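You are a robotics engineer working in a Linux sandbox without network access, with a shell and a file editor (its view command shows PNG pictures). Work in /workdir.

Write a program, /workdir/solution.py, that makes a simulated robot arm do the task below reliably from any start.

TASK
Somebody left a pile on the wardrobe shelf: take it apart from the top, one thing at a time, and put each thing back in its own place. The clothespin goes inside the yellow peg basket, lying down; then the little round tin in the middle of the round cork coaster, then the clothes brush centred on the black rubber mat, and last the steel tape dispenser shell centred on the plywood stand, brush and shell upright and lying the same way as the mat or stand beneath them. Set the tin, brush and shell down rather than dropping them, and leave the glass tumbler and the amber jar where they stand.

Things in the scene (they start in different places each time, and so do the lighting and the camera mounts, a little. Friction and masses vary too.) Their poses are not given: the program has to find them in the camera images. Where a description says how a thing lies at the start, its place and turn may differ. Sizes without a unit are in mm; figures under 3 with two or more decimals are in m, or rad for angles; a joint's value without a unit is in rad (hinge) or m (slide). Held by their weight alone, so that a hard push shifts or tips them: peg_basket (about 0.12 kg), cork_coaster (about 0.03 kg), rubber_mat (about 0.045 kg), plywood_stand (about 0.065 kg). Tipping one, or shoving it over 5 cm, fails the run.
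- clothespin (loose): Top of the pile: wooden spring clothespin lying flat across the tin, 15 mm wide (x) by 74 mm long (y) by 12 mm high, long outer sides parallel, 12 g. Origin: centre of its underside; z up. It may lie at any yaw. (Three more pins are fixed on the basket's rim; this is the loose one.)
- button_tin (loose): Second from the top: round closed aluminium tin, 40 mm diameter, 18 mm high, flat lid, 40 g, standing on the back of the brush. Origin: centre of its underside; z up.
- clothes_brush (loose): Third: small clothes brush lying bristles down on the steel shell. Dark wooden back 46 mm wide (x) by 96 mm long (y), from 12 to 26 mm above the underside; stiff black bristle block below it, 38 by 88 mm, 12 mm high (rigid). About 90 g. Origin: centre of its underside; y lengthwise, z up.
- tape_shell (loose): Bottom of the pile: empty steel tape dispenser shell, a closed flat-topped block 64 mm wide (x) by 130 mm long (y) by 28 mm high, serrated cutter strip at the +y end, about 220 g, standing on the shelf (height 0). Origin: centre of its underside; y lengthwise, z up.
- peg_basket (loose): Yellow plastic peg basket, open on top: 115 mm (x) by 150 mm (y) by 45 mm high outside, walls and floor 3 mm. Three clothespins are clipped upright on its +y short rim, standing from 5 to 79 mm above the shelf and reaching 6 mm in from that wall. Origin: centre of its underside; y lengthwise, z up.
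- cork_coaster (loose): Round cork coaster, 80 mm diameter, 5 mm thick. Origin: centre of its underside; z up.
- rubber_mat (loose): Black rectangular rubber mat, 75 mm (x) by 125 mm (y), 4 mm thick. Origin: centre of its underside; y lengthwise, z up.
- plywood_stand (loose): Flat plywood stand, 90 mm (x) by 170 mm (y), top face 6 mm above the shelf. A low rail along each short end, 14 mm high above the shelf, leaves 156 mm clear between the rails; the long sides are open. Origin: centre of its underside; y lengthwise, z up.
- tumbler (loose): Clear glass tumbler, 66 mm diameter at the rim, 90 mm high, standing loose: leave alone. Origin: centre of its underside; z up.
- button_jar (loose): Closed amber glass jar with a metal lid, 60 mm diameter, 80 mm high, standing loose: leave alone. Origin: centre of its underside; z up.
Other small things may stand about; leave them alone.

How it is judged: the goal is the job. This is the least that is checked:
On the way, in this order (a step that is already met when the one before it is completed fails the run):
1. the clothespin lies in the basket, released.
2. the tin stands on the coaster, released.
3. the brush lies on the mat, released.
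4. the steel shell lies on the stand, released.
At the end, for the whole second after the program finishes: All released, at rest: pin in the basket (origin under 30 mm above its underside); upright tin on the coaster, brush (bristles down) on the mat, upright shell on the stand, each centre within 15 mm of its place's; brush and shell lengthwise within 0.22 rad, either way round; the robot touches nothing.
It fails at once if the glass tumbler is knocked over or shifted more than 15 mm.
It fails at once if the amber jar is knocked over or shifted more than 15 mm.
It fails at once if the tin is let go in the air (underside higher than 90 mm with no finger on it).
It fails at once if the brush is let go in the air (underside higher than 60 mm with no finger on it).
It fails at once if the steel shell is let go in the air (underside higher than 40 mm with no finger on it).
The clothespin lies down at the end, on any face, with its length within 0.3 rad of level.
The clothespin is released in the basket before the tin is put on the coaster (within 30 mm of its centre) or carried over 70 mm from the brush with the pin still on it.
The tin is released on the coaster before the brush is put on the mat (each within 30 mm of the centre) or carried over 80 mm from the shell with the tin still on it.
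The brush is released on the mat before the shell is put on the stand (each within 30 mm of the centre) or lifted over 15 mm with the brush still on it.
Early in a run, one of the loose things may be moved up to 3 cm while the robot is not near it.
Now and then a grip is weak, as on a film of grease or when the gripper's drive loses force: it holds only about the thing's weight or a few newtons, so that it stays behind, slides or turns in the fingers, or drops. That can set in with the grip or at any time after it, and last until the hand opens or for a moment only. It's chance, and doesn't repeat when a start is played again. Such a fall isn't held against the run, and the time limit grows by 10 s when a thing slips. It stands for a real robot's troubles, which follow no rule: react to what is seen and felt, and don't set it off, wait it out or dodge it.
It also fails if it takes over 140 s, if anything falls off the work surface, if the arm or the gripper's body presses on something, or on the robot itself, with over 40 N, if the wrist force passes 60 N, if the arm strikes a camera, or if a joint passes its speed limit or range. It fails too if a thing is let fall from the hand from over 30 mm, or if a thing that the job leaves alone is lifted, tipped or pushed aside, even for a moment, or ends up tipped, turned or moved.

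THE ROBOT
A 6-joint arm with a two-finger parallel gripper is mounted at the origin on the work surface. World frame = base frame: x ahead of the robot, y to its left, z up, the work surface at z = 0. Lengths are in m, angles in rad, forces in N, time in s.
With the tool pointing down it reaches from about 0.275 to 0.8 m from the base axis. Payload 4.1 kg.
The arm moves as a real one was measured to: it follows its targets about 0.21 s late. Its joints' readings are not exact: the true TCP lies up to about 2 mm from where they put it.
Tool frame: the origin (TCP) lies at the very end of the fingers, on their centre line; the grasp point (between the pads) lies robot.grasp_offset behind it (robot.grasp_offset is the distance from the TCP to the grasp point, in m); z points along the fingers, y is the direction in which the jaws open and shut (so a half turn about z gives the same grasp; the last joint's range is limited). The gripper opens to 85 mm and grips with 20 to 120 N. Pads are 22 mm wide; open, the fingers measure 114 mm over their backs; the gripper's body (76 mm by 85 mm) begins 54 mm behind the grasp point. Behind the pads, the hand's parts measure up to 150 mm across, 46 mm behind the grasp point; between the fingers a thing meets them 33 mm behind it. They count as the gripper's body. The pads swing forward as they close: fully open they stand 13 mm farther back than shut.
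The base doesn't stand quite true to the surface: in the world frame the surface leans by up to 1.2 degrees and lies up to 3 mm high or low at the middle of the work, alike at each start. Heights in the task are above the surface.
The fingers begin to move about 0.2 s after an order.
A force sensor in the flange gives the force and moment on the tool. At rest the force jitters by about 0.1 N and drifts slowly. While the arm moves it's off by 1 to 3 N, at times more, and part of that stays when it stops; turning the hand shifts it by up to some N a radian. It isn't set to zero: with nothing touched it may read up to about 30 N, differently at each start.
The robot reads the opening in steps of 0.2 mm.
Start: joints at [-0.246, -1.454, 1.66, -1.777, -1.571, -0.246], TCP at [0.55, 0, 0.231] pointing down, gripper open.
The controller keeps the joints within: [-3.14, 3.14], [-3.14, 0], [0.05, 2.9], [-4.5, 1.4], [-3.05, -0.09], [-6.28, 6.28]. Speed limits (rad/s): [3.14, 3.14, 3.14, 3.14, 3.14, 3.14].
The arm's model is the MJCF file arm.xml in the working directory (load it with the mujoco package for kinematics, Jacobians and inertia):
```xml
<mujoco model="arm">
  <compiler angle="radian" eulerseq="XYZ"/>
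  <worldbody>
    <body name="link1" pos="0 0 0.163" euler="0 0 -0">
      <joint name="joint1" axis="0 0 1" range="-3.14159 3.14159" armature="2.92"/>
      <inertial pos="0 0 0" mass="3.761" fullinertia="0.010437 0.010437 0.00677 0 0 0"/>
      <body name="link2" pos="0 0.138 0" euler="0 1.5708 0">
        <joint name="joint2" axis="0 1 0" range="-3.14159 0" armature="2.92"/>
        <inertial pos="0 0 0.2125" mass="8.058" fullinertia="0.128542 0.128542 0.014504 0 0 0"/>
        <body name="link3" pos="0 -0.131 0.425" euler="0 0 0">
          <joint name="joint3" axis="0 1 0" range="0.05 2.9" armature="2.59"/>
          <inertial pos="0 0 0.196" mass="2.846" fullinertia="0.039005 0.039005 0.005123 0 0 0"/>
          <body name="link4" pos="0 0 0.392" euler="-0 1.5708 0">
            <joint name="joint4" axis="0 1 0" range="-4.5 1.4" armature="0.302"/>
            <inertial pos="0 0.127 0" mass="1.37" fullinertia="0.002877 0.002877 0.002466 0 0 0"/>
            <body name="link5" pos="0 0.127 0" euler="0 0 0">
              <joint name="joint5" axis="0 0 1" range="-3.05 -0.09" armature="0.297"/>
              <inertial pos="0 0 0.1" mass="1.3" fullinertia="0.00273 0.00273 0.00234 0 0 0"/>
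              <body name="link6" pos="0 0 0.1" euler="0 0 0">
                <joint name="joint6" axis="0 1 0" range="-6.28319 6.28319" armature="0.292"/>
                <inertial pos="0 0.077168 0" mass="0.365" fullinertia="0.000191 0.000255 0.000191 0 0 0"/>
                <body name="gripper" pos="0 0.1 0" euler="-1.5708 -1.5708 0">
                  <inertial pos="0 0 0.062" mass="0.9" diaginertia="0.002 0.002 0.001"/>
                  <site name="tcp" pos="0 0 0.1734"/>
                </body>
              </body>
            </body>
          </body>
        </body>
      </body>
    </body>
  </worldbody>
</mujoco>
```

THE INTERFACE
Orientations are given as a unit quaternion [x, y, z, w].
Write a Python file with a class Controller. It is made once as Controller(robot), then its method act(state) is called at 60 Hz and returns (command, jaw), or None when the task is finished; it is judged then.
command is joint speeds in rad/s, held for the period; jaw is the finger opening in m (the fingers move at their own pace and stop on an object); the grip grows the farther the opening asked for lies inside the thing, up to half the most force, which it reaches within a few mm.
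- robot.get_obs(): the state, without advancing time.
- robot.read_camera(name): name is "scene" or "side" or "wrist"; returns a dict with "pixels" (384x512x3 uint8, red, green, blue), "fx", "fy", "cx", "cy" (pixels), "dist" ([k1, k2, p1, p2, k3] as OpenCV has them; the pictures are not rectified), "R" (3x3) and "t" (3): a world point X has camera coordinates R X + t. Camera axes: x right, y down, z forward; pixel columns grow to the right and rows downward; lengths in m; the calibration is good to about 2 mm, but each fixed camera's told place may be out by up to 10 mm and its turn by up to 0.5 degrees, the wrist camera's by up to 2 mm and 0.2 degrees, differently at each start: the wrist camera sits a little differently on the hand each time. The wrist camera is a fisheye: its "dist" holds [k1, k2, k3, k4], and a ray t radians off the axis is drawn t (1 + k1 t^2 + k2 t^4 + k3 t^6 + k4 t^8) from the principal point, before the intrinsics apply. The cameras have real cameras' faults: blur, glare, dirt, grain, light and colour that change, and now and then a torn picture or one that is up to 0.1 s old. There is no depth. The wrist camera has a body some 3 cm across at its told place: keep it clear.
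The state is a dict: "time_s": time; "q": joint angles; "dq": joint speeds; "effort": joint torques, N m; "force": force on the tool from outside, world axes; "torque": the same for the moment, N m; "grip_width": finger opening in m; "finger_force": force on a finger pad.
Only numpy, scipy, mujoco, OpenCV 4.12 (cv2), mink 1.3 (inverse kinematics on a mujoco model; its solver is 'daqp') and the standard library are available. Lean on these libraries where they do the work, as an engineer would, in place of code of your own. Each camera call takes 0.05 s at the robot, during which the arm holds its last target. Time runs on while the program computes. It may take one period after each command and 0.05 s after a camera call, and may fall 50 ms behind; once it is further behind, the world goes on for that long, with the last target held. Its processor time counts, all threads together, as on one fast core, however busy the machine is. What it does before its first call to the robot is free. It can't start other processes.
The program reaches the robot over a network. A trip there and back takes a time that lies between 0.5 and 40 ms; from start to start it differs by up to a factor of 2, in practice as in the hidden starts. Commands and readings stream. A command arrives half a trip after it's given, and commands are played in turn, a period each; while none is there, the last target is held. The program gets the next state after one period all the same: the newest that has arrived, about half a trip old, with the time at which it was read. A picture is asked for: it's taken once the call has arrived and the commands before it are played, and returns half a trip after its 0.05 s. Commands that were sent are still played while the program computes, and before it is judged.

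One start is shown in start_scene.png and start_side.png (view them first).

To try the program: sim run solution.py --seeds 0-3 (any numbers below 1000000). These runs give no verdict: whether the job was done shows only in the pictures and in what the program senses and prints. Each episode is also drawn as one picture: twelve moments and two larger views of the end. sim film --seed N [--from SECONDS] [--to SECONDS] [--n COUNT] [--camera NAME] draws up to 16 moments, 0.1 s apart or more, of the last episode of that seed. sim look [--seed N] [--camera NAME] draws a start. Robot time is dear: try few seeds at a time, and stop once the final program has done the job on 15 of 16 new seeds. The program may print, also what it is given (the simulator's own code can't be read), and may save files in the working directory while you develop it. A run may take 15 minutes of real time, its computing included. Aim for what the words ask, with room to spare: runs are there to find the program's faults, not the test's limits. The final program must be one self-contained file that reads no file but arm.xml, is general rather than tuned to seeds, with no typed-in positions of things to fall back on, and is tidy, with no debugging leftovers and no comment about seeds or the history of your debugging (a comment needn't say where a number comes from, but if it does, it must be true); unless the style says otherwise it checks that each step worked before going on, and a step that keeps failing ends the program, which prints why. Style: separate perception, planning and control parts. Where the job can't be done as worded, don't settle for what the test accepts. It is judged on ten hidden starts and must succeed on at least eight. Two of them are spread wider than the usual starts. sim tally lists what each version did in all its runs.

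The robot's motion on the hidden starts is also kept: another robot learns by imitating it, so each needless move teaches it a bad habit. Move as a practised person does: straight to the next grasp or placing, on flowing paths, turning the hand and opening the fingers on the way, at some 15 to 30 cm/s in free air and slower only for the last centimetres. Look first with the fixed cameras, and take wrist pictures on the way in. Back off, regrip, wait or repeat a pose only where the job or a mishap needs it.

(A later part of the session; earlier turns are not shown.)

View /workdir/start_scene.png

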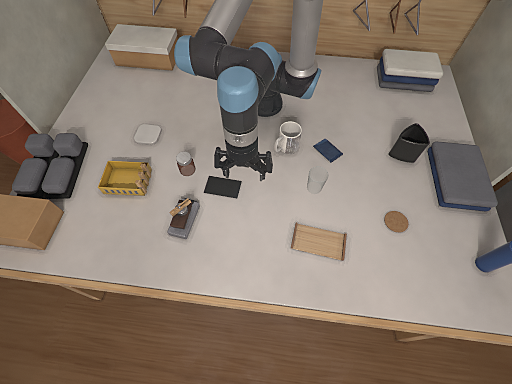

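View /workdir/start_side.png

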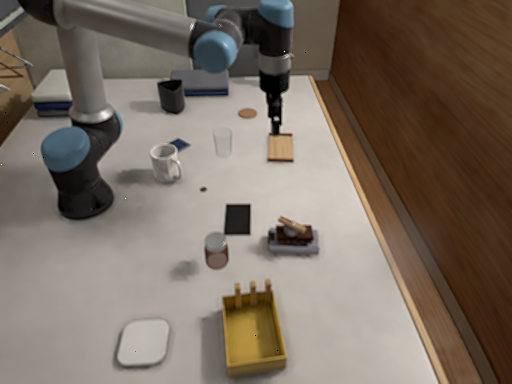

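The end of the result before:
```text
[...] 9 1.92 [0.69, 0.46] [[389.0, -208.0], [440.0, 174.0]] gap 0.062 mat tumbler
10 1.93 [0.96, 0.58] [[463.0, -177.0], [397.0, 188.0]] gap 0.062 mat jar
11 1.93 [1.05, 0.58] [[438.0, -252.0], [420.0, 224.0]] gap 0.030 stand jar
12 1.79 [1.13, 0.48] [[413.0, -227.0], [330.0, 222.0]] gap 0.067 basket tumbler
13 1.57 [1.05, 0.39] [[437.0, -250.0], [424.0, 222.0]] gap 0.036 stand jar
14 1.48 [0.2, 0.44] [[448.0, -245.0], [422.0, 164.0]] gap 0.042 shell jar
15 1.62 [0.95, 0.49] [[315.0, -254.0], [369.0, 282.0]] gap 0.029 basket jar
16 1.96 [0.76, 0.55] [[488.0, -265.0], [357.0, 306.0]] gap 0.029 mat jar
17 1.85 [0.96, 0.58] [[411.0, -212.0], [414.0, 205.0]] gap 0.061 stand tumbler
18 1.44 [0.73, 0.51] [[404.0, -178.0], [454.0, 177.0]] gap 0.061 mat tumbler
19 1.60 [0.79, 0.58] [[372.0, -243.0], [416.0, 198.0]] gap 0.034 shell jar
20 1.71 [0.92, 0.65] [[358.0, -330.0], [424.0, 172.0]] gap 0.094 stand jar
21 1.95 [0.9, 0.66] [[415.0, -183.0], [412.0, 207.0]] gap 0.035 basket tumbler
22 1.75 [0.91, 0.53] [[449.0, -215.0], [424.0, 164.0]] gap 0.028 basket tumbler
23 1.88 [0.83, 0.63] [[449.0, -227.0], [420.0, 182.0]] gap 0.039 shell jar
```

```bash
cd /workdir; cat > dev/rec_tail.py <<'E'


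import pickle as _pk, time as _tm, traceback as _tb
_Base, _ft, _fg = Controller, fit_thing, fit_grip
_LOG = dict(st=[], shots=[], fits=[], ev=[])
def fit_thing(view, guess, reach, swing, pull=0.0):
    f = _ft(view, guess, reach, swing, pull)
    if _LOG['st']:
        _LOG['fits'].append(dict(shot=len(_LOG['shots'])-1, name=[k for k, v in SHAPES.items() if v == guess.shape or v.colour == guess.shape.colour][0], guess=guess.pose.copy(), base=guess.base, pose=f.pose.copy(), q=f.quality, seen=f.seen, fixed=f.fixed, reach=reach))
    return f
def fit_grip(view, hand, grip, reach, swing):
    r = _fg(view, hand, grip, reach, swing)
    _LOG['fits'].append(dict(shot=len(_LOG['shots'])-1, name=grip.name, grip=r, was=(grip.origin.copy(), grip.pitch), hand=hand, reach=reach))
    return r
class _R:
    def __init__(s, r, c): s.r, s.c = r, c
    def read_camera(s, n):
        sh = s.r.read_camera(n); _LOG['shots'].append((n, s.c.arm.state, sh, len(_LOG['st']))); return sh
class Controller(_Base):
    def __init__(s, robot): super().__init__(_R(robot, s))
    def act(s, st):
        t = _tm.process_time()
        try: o = super().act(st)
        except Exception: print(_tb.format_exc()); o = None
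        _LOG['st'].append(dict(st, ref=s.arm.reference.copy(), jaw=s.arm.jaw, cpu=_tm.process_time()-t, cmd=None if o is None else o[0]))
        if len(_LOG['st']) == 1:
            s.fn = 'data/r%d.pkl' % _tm.time_ns(); print(s.fn); s.f = open(s.fn, 'wb'); s.n = [0, 0, 0]
        if o is None or len(_LOG['st']) % 6 == 0:
            _pk.dump([_LOG[k][n:] for k, n in zip(('st', 'shots', 'fits'), s.n)], s.f); s.f.flush()
            s.n = [len(_LOG[k]) for k in ('st', 'shots', 'fits')]
        return o
E
cat > dev/go.sh <<'E'
cd /workdir; cat solution.py dev/rec_tail.py > dev/rec.py
sim run dev/rec.py --seeds $1 > o.txt
python - <<'P'
import re,os
t=open('o.txt').read()
for m in re.finditer(r'seed (\d+):.*?(data/r\d+.pkl)',t,re.S): os.rename(m[2],'data/run%s.pkl'%m[1])
print('\n'.join(l.replace("(forces smoothed over 0.04 s; joint_speed as a share of its limit)",'') for l in t.split('\n') if 'data/r' not in l and 'printed:' not in l))
P
E
cat > dev/an.py <<'E'
exec(open('dev/off.py').read())
sys.path.insert(0,'dev'); from plot import plot
def load(s):
    f=open('data/run%s.pkl'%s,'rb');A=[[],[],[]]
    while True:
        try: c=pickle.load(f)
        except Exception: return A
        for a,b in zip(A,c): a+=b
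K=Kinematics()
if __name__=='__main__':
  L,SH,F=load(sys.argv[1]); t0,t1=(map(float,sys.argv[2:4]) if len(sys.argv)>3 else (0,999))
  L=[l for l in L if t0<=l['time_s']<=t1]
  g=lambda k:np.array([l[k] for l in L]);t=g('time_s');P=np.array([K.hand(q)[:3,3] for q in g('q')])
  v=np.linalg.norm(P[4:]-P[:-4],axis=1)/np.maximum(t[4:]-t[:-4],1e-3);v=np.r_[0,0,v,0,0]
  plot(t,[('z',np.c_[g('ref')[:,2],P[:,2]]),('v',np.c_[v,np.abs(g('dq')[:,5])/10]),('F',np.clip(g('force')-g('force')[0],-8,25)),('w',np.c_[g('jaw'),g('grip_width'),g('finger_force')/1000]),('cpu',g('cpu').clip(0,.15))],'pics/p.png',H=190)
  ims=[]
  for i,(n,st,sh,k) in enumerate(SH):
    if not t0<=st['time_s']<=t1 or k==0: continue
    if n=='wrist':
        v=View(sh,True,[]);im=show(v)
    for f in F:
        if f['shot']!=i: continue
        if 'grip' in f:
            q,o,p=f['grip'];print('%5.1f %-7s GRIP q%.2f'%(st['time_s'],f['name'],q),((o-f['was'][0])*1e3).round(1),'%.2f'%p,f['reach'])
            draw(im,v,SHAPES[f['name']],transform(f['hand'],o),f['hand'][:3,:3]@turn(0,p),(0,200,0))
        else:
            if n=='wrist' or f['name'] not in BYSTANDERS: print('%5.1f %-7s %s q%.2f s%.2f f%.2f'%(st['time_s'],f['name'],n[:2],f['q'],f['seen'],f['fixed']),(f['pose'][:2]*1e3).round(1),'%.3f'%f['pose'][2],'d',((f['pose']-f['guess'])*[1e3,1e3,57]).round(1),'b%.3f'%f['base'])
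            if n=='wrist': draw(im,v,SHAPES[f['name']],np.r_[f['pose'][:2],f['base']],turn(f['pose'][2]),(0,0,255))
    if n=='wrist':
        cv2.putText(im,'%.1f'%st['time_s'],(10,40),0,1,(255,0,0),2);ims.append(cv2.resize(im,None,fx=.6,fy=.6,interpolation=cv2.INTER_AREA))
  if ims: sheet(ims,5 if len(ims)>12 else 4,'pics/m0.png')
E
bash dev/go.sh 1,3
```

```text
seed 1: ran (29.55 s, 1.48 s of it while the program computed)
  peaks : {'wrist_N': 10.55, 'joint_speed': 0.49}
       6.2 s  the pin is in its place
      11.7 s  the tin is in its place
      18.5 s  the brush is in its place
      20.6 s  the shell is not where it was
      28.2 s  stopping: cannot see the stand under the hand
seed 3: stopped at 26.34 s: the force at the wrist passed 60 N (26.34 s, 1.11 s of it while the program computed)
  peaks : {'wrist_N': 60.88, 'joint_speed': 0.31}
       5.8 s  the pin is in its place
      11.6 s  the tin is in its place
      19.1 s  the brush is in its place
      22.1 s  the shell is not where it was
      26.0 s  the fingers met something on the way down to the shell
      26.3 s  no proper grip on the shell: opening 73 mm
seed 1 drawn, picture: /workdir/pics/film_28_1.png
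seed 3 drawn, picture: /workdir/pics/film_28_3.png
2 run
```

```bash
cd /workdir; export OMP_NUM_THREADS=1; python dev/an.py 1; cp pics/m0.png pics/m1.png; cp pics/p.png pics/p1.png; python dev/an.py 3
```

View /workdir/pics/m1.png

View /workdir/pics/m0.png

View /workdir/pics/p1.png

```text
  1.9 pin     wr q0.98 s1.00 f0.33 [532.2 -56.1] 2.051 d [-2.3  1.5 -1. ] b0.072
  2.2 pin     wr q0.91 s1.00 f0.33 [532.8 -55.5] 2.067 d [0.6 0.6 1. ] b0.072
  2.5 pin     wr q0.94 s1.00 f0.33 [533.4 -56.1] 2.051 d [ 0.6 -0.6 -1. ] b0.072
  3.0 basket  sc q1.12 s1.00 f0.33 [ 595.7 -257.3] 1.517 d [0. 0. 0.] b0.000
  4.1 pin     GRIP q0.80 [-1.6  0.  -3.2] 0.00 0.003
  4.1 pin     GRIP q0.61 [ 24.    0.  -10.4] -0.74 0.02
  4.1 basket  wr q0.78 s0.38 f0.17 [ 587.  -247.2] 1.522 d [ 0.   0.5 -0.5] b0.000
  4.5 pin     GRIP q0.56 [ 0.2  0.  -1.4] 0.10 0.003
  4.5 pin     GRIP q0.64 [ 22.4   0.  -12.9] -0.72 0.02
  4.5 basket  wr q1.16 s0.69 f0.15 [ 586.5 -259.7] 1.522 d [ -0.5 -12.5   0. ] b0.000
  4.8 pin     GRIP q0.67 [-1.   0.  -3.6] 0.10 0.003
  4.8 pin     GRIP q0.64 [23.6  0.  -9.8] -0.72 0.02
  4.8 basket  wr q1.16 s0.82 f0.23 [ 586.5 -260.7] 1.530 d [ 0.  -1.   0.5] b0.000
  6.2 pin     wr q0.78 s0.99 f0.33 [ 587.  -260.2] -1.191 d [0.5 0.5 1.2] b0.003
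  6.9 tin     wr q0.00 s0.00 f0.00 [533.4 -56.1] 2.067 d [0. 0. 0.] b0.054
  7.3 tin     wr q0.74 s0.42 f0.17 [538.1 -57.4] 2.067 d [ 4.6 -1.2  0. ] b0.054
  7.6 tin     wr q0.75 s1.00 f0.50 [536.6 -56.9] 2.067 d [-1.5  0.5  0. ] b0.054
  8.2 coaster sc q1.33 s1.00 f0.50 [ 415. -346.] 0.000 d [0. 0. 0.] b0.000
  9.7 tin     GRIP q0.78 [-3.3  0.  -2.2] -0.03 0.003
  9.7 tin     GRIP q0.90 [-19.7   0.  -16.7] 0.44 0.02
  9.7 coaster wr q1.08 s1.00 f0.50 [ 402.8 -348.9] 0.000 d [-9.3  0.8  0. ] b0.000
 10.1 tin     GRIP q0.69 [-2.8  0.  -2.2] -0.05 0.003
 10.1 tin     GRIP q0.69 [-10.6   0.    0.7] 0.87 0.02
 10.1 coaster wr q1.15 s1.00 f0.50 [ 403.8 -347.9] 0.000 d [1. 1. 0.] b0.000
 10.4 tin     GRIP q0.83 [-3.4  0.  -2.6] -0.05 0.003
 10.4 tin     GRIP q0.92 [-10.4   0.  -11.8] 0.47 0.02
 10.4 coaster wr q1.26 s0.66 f0.26 [ 404.3 -347.9] 0.000 d [0.5 0.  0. ] b0.000
 11.7 tin     wr q1.02 s0.98 f0.48 [ 404.3 -345.6] -1.211 d [0.  2.3 0. ] b0.005
 13.1 brush   wr q0.39 s0.40 f0.17 [518.7 -97.1] 0.568 d [-15.4 -39.   -0.8] b0.028
 13.4 brush   wr q1.03 s0.58 f0.13 [531.4 -60.5] 0.583 d [-2.7 -2.4  0. ] b0.028
 13.7 brush   wr q1.05 s1.00 f0.33 [531.4 -60. ] 0.564 d [ 0.   0.5 -1.1] b0.028
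 14.3 mat     sc q1.46 s1.00 f0.33 [589.7 172.7] -1.617 d [0. 0. 0.] b0.000
 15.6 brush   GRIP q1.26 [-3.3  0.  -3.8] 0.06 0.003
 15.6 mat     wr q0.02 s0.00 f0.00 [584.2 171. ] -1.531 d [0.  0.  4.9] b0.000
 16.0 brush   GRIP q1.34 [-2.7  0.  -4.2] 0.04 0.003
 16.0 mat     wr q0.36 s0.10 f0.02 [584.5 168.7] -1.638 d [ 0.3 -2.3 -1.2] b0.000
 16.3 brush   GRIP q1.21 [-2.1  0.  -1.6] 0.01 0.003
 16.3 mat     wr q1.23 s0.35 f0.17 [583.2 173.1] -1.613 d [-1.   2.1  0.2] b0.000
 18.5 brush   wr q1.10 s0.65 f0.17 [583.9 171.8] -1.613 d [ 0.7 -1.3  0. ] b0.004
 19.5 shell   wr q0.56 s0.67 f0.17 [525.5 -27. ] 0.511 d [-16.8  33.6  -1.8] b0.000
 19.9 shell   wr q0.48 s1.00 f0.33 [522.2 -33.2] 0.550 d [-3.3 -6.3  2.2] b0.000
 20.1 shell   wr q0.51 s1.00 f0.33 [523.2 -33.7] 0.550 d [-2.2 -6.8  2.2] b0.000
 20.6 shell   wr q0.45 s0.96 f0.31 [522.1 -36.6] 0.559 d [-1.2 -2.9  0.6] b0.000
 20.9 shell   wr q0.44 s0.92 f0.29 [522.1 -35.7] 0.533 d [-1.2 -1.9 30.4] b0.000
 20.9 shell   wr q0.45 s0.92 f0.29 [522.1 -35.9] 0.533 d [-9.9 -1.9 30.4] b0.000
 22.1 shell   wr q0.70 s1.00 f0.33 [536.4 -57.2] 0.544 d [ 13.1 -23.5  31. ] b0.000
 22.1 shell   wr q0.69 s1.00 f0.33 [536.5 -58. ] 0.564 d [-11.5 -24.   32.1] b0.000
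 22.1 shell   wr q0.37 s1.00 f0.33 [ 549.8 -175.6] 0.239 d [-22.2  -5.6  13.6] b0.000
 22.1 shell   wr q0.28 s1.00 f0.33 [466.7 -98. ] 0.486 d [38.7 16.  27.7] b0.000
 22.1 shell   wr q0.69 s1.00 f0.33 [535.5 -60.4] 0.538 d [ 12.2 -26.7  30.7] b0.003
 22.1 shell   wr q0.69 s1.00 f0.33 [534.4 -58.1] 0.538 d [-13.6 -24.1  30.7] b0.003
 22.1 shell   wr q0.36 s1.00 f0.33 [ 548.  -167.3] 0.160 d [-24.    2.7   9.1] b0.003
 22.1 shell   wr q0.28 s1.00 f0.33 [465.1 -99.3] 0.476 d [37.1 14.7 27.1] b0.003
 22.1 shell   wr q0.73 s0.35 f0.17 [576.8 154.8] 1.489 d [-35.2  20.8  84.9] b0.003
 22.1 shell   wr q0.70 s1.00 f0.33 [535.2 -60.4] 0.539 d [ 12.  -26.7  30.7] b0.004
 22.1 shell   wr q0.70 s1.00 f0.33 [534.9 -60.7] 0.538 d [ -5.1 -26.7  30.7] b0.004
 22.1 shell   wr q0.39 s1.00 f0.33 [ 548.8 -172.9] 0.215 d [-23.2  -2.9  12.3] b0.004
 22.1 shell   wr q0.29 s1.00 f0.33 [465.6 -98.8] 0.476 d [37.6 15.2 27.1] b0.004
 22.1 shell   wr q0.72 s0.35 f0.17 [576.  153.7] 1.494 d [-36.   11.7  85.2] b0.004
 22.1 shell   wr q0.52 s1.00 f0.33 [511.5 -46.2] 0.544 d [-11.7 -12.5  31. ] b0.030
 22.1 shell   wr q0.48 s1.00 f0.33 [530.4 -54. ] 0.530 d [ -1.6 -12.   30.2] b0.030
 22.1 shell   wr q0.31 s1.00 f0.33 [ 565.6 -151.3] -0.050 d [ 9.6 10.7 -2.9] b0.030
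 22.1 shell   wr q0.27 s1.00 f0.33 [468.  -88.4] 0.554 d [32.  17.6 31.6] b0.030
 22.1 shell   wr q0.32 s0.58 f0.17 [452. 198.] 1.754 d [ -8.   0. 100.] b0.030
 22.1 shell   wr q0.22 s0.08 f0.00 [295.2 108.6] 1.129 d [-4.8 38.6 64.3] b0.030
 22.1 shell   wr q0.69 s1.00 f0.33 [536.4 -57.3] 0.539 d [ 0.  -0.1 -0.3] b0.000
 22.8 shell   wr q0.71 s1.00 f0.33 [536.4 -56.8] 0.549 d [0.  0.5 0.5] b0.000
 23.1 shell   wr q0.73 s1.00 f0.33 [536.4 -56.8] 0.539 d [ 0.   0.  -0.5] b0.000
 24.7 stand   sc q1.24 s1.00 f0.33 [471. 462.] -1.699 d [0. 0. 0.] b0.000
 27.1 shell   GRIP q1.17 [ 1.7  0.  -4.8] -0.01 0.003
 27.1 stand   wr q0.47 s0.19 f0.08 [469.9 458.9] -1.764 d [-0.3  0.  -3.8] b0.000
 27.4 shell   GRIP q1.19 [0. 0. 0.] -0.01 0.003
 27.4 stand   wr q0.49 s0.19 f0.04 [467.6 458.9] -1.741 d [-2.7  0.  -2.4] b0.000
 27.7 shell   GRIP q1.26 [-2.8  0.   0. ] -0.02 0.003
 27.7 stand   wr q0.41 s0.21 f0.05 [454.3 461.3] -1.699 d [-16.    2.4   0. ] b0.000
 28.2 shell   GRIP q1.13 [ 0.8  0.  -0.6] -0.04 0.003
 28.2 stand   wr q0.84 s0.24 f0.07 [470.9 463.4] -1.708 d [ 0.6  4.5 -0.5] b0.000
  1.3 pin     wr q1.11 s1.00 f0.33 [ 644.8 -166. ] 0.222 d [-0.6 -0.6 -0.5] b0.072
  1.7 pin     wr q1.06 s1.00 f0.33 [ 645.4 -165.4] 0.202 d [ 0.6  0.6 -1.2] b0.072
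  2.0 pin     wr q1.01 s0.85 f0.27 [ 644.8 -164.8] 0.202 d [-0.6  0.6  0. ] b0.072
  2.5 basket  sc q1.21 s0.89 f0.31 [482. -81.] 1.400 d [0. 0. 0.] b0.000
  3.6 pin     GRIP q0.83 [1.3 0.  1. ] -0.05 0.003
  3.6 pin     GRIP q0.72 [26.9  0.  -3.3] -0.75 0.02
  3.6 basket  wr q0.91 s0.40 f0.17 [477.9 -80.2] 1.402 d [0.  1.9 1.2] b0.000
  4.0 pin     GRIP q0.69 [2.  0.  2.8] -0.07 0.003
  4.0 pin     GRIP q0.46 [30.2  0.  -3.8] -0.84 0.02
  4.0 basket  wr q0.79 s0.58 f0.17 [479.2 -71. ] 1.390 d [ 1.3  9.3 -0.7] b0.000
  4.3 pin     GRIP q0.69 [1.9 0.  3.6] -0.05 0.003
  4.3 pin     GRIP q0.60 [23.4  0.  -1.4] -0.64 0.02
  4.3 basket  wr q0.85 s0.67 f0.17 [479.2 -74.7] 1.410 d [ 0.  -3.8  1.2] b0.000
  5.8 pin     wr q0.67 s1.00 f0.33 [479.9 -74.8] 1.010 d [ 0.7 -0.1  0. ] b0.003
  6.5 tin     wr q0.29 s0.54 f0.16 [ 596.4 -179.4] 0.231 d [-48.4 -14.5   0. ] b0.054
  6.8 tin     wr q0.91 s1.00 f0.50 [ 647.6 -163.4] 0.231 d [2.9 1.4 0. ] b0.054
  7.1 tin     wr q0.97 s0.96 f0.46 [ 647.6 -163.4] 0.231 d [0. 0. 0.] b0.054
  7.7 coaster sc q1.18 s0.29 f0.07 [ 477.6 -367.1] 0.000 d [ 1.6 -1.6  0. ] b0.000
  9.0 tin     GRIP q0.79 [-0.8  0.  -1.5] 0.13 0.003
  9.0 tin     GRIP q0.89 [-5.9  0.   2.2] 0.67 0.02
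  9.0 coaster wr q0.16 s0.08 f0.00 [ 476.1 -366.4] 0.000 d [0.5 0.5 0. ] b0.000
  9.3 tin     GRIP q0.80 [-2.   0.  -2.1] 0.18 0.003
  9.3 tin     GRIP q0.82 [-5.2  0.   3.1] 0.65 0.02
  9.3 coaster wr q0.90 s0.24 f0.03 [ 470.6 -365.6] 0.000 d [-5.   1.3  0. ] b0.000
  9.6 tin     GRIP q1.05 [-0.7  0.   0.1] 0.22 0.003
  9.6 coaster wr q1.21 s0.48 f0.23 [ 470.  -366.2] 0.000 d [-5.6  0.8  0. ] b0.000
 11.6 tin     wr q1.19 s0.89 f0.40 [ 470.7 -366.9] 1.010 d [ 0.7 -0.7  0. ] b0.005
 12.8 brush   wr q0.97 s1.00 f0.33 [ 640.7 -159.4] -0.605 d [-1.3 -3.2 -0.8] b0.028
 13.2 brush   wr q1.06 s0.88 f0.27 [ 640.7 -159.9] -0.631 d [ 0.  -0.5 -1.5] b0.028
 13.5 brush   wr q1.16 s0.85 f0.31 [ 641.2 -159.4] -0.586 d [0.5 0.5 2.6] b0.028
 14.1 mat     sc q1.00 s1.00 f0.33 [583.5 340.5] -1.206 d [0. 0. 0.] b0.000
 16.2 brush   GRIP q1.26 [-0.5  0.  -1. ] -0.04 0.003
 16.2 mat     wr q1.35 s0.50 f0.17 [578.  342.4] -1.206 d [-5.6  1.9  0. ] b0.000
 16.6 brush   GRIP q1.21 [-2.3  0.  -4.2] 0.06 0.003
 16.6 mat     wr q1.41 s0.77 f0.17 [577.  343.4] -1.226 d [-1.   1.  -1.1] b0.000
 16.9 brush   GRIP q1.27 [0. 0. 0.] 0.06 0.003
 16.9 mat     wr q1.27 s0.58 f0.17 [575.7 342.4] -1.231 d [-1.2 -1.  -0.3] b0.000
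 19.1 brush   wr q1.40 s0.61 f0.17 [575.7 344.2] 1.895 d [ 0.   1.8 -0.9] b0.004
 21.0 shell   wr q0.40 s0.30 f0.13 [ 620.8 -133.7] -0.354 d [-24.   34.6  14.2] b0.000
 21.4 shell   wr q0.49 s0.81 f0.27 [ 618.1 -153.3] -0.583 d [-26.7  14.9   1.2] b0.000
 21.6 shell   wr q0.57 s0.94 f0.33 [ 614.4 -159.7] -0.604 d [-30.4   8.5   0. ] b0.000
 22.1 shell   wr q0.45 s1.00 f0.33 [ 614.6 -159.2] -0.610 d [ 0.3  0.5 -0.4] b0.000
 22.4 shell   wr q0.47 s1.00 f0.33 [ 614.6 -159.2] -0.606 d [  0.3   0.5 -34.5] b0.000
 22.4 shell   wr q0.47 s1.00 f0.33 [ 614.6 -159.3] -0.606 d [ 10.6 -13.3 -34.5] b0.000
 23.7 shell   wr q0.67 s1.00 f0.33 [ 611.7 -162.3] -0.603 d [ -2.7  -2.6 -34.4] b0.000
 23.7 shell   wr q0.66 s1.00 f0.33 [ 612.  -162.5] -0.603 d [ 16.  -16.5 -34.4] b0.000
 23.7 shell   wr q0.35 s0.81 f0.19 [ 430.1 -245.7] -0.333 d [ 34.1  -3.7 -19. ] b0.000
 23.7 shell   wr q0.45 s1.00 f0.33 [ 454.7 -262.5] 0.882 d [-13.3 -20.5  50.3] b0.000
 23.7 shell   wr q0.51 s0.95 f0.28 [690.7  11.1] -1.668 d [ 30.7 -34.9 -95.1] b0.000
 23.7 shell   wr q0.70 s1.00 f0.33 [ 611.4 -161.5] -0.615 d [ -3.   -1.8 -35.1] b0.023
 23.7 shell   wr q0.70 s1.00 f0.33 [ 611.2 -161.5] -0.615 d [ 15.2 -15.5 -35.1] b0.023
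 23.7 shell   wr q0.37 s0.77 f0.17 [ 434.4 -232.7] -0.262 d [ 30.4   1.3 -14.9] b0.023
 23.7 shell   wr q0.32 s1.00 f0.33 [ 464.5 -250. ] 0.821 d [ -3.5 -16.   46.8] b0.023
 23.7 shell   wr q0.48 s0.52 f0.17 [ 455.2 -358.8] 0.862 d [-12.8  -4.8  49.1] b0.023
 23.7 shell   wr q0.61 s0.79 f0.17 [681.9   4.7] -1.692 d [ 29.9 -33.3 -96.5] b0.023
 23.7 shell   wr q0.43 s0.69 f0.17 [756.8   2.5] 1.548 d [  8.8 -35.5  88.3] b0.023
 23.7 shell   wr q0.68 s1.00 f0.33 [ 613. -161.] -0.591 d [ -1.4  -1.3 -33.7] b0.006
 23.7 shell   wr q0.67 s1.00 f0.33 [ 612.5 -160.7] -0.591 d [ 16.5 -14.7 -33.7] b0.006
 23.7 shell   wr q0.36 s0.81 f0.19 [ 431.4 -241.2] -0.263 d [ 35.4   0.8 -15. ] b0.006
 23.7 shell   wr q0.43 s1.00 f0.33 [ 457.  -259.9] 0.867 d [-11.  -17.9  49.4] b0.006
 23.7 shell   wr q0.55 s0.90 f0.25 [689.2   9.2] 1.477 d [ 29.2 -44.8  84.2] b0.006
 23.7 shell   wr q0.41 s0.73 f0.17 [771.5   7.8] 1.573 d [  7.5 -30.2  89.7] b0.006
 23.7 shell   wr q0.67 s1.00 f0.33 [ 613. -161.] -0.591 d [ -1.4  -1.3 -33.7] b0.005
 23.7 shell   wr q0.66 s1.00 f0.33 [ 612.8 -160.7] -0.591 d [ 16.8 -14.7 -33.7] b0.005
 23.7 shell   wr q0.36 s0.81 f0.19 [ 431.4 -241.5] -0.268 d [ 35.4   0.5 -15.3] b0.005
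 23.7 shell   wr q0.43 s1.00 f0.33 [ 456.5 -260.4] 0.868 d [-11.5 -18.4  49.5] b0.005
 23.7 shell   wr q0.51 s0.79 f0.17 [690.8  20.9] 1.477 d [ 30.8 -33.1  84.2] b0.005
 23.7 shell   wr q0.41 s0.73 f0.17 [772.5   8. ] 1.578 d [  8.5 -30.   89.9] b0.005
 23.7 shell   wr q0.67 s1.00 f0.33 [ 611.4 -162.3] -0.606 d [ -2.9  -2.6 -34.5] b0.003
 23.7 shell   wr q0.67 s1.00 f0.33 [ 611.4 -162. ] -0.606 d [ 15.4 -16.  -34.5] b0.003
 23.7 shell   wr q0.36 s0.81 f0.19 [ 430.9 -242.8] -0.268 d [ 34.9  -0.8 -15.3] b0.003
 23.7 shell   wr q0.44 s1.00 f0.33 [ 455.7 -261.2] 0.878 d [ -4.3 -19.2  50. ] b0.003
 23.7 shell   wr q0.51 s0.94 f0.27 [689.6   9.7] -1.702 d [ 29.6 -36.3 -97. ] b0.003
 23.7 shell   wr q0.30 s1.00 f0.33 [719.2 -26.8] -0.113 d [ 3.2 23.2 -6.5] b0.003
 23.7 shell   wr q0.64 s1.00 f0.33 [ 611.7 -162.2] -0.608 d [ 0.   0.1 -0.3] b0.000
 24.6 shell   wr q0.64 s1.00 f0.33 [ 611.2 -161.7] -0.618 d [-0.5  0.5 -0.5] b0.000
 24.8 shell   wr q0.54 s1.00 f0.33 [ 613.7 -162.2] -0.613 d [ 2.5 -0.5  0.3] b0.000
 26.0 stand   sc q1.29 s1.00 f0.33 [714.2  34.8] 1.478 d [0. 0. 0.] b0.000
```

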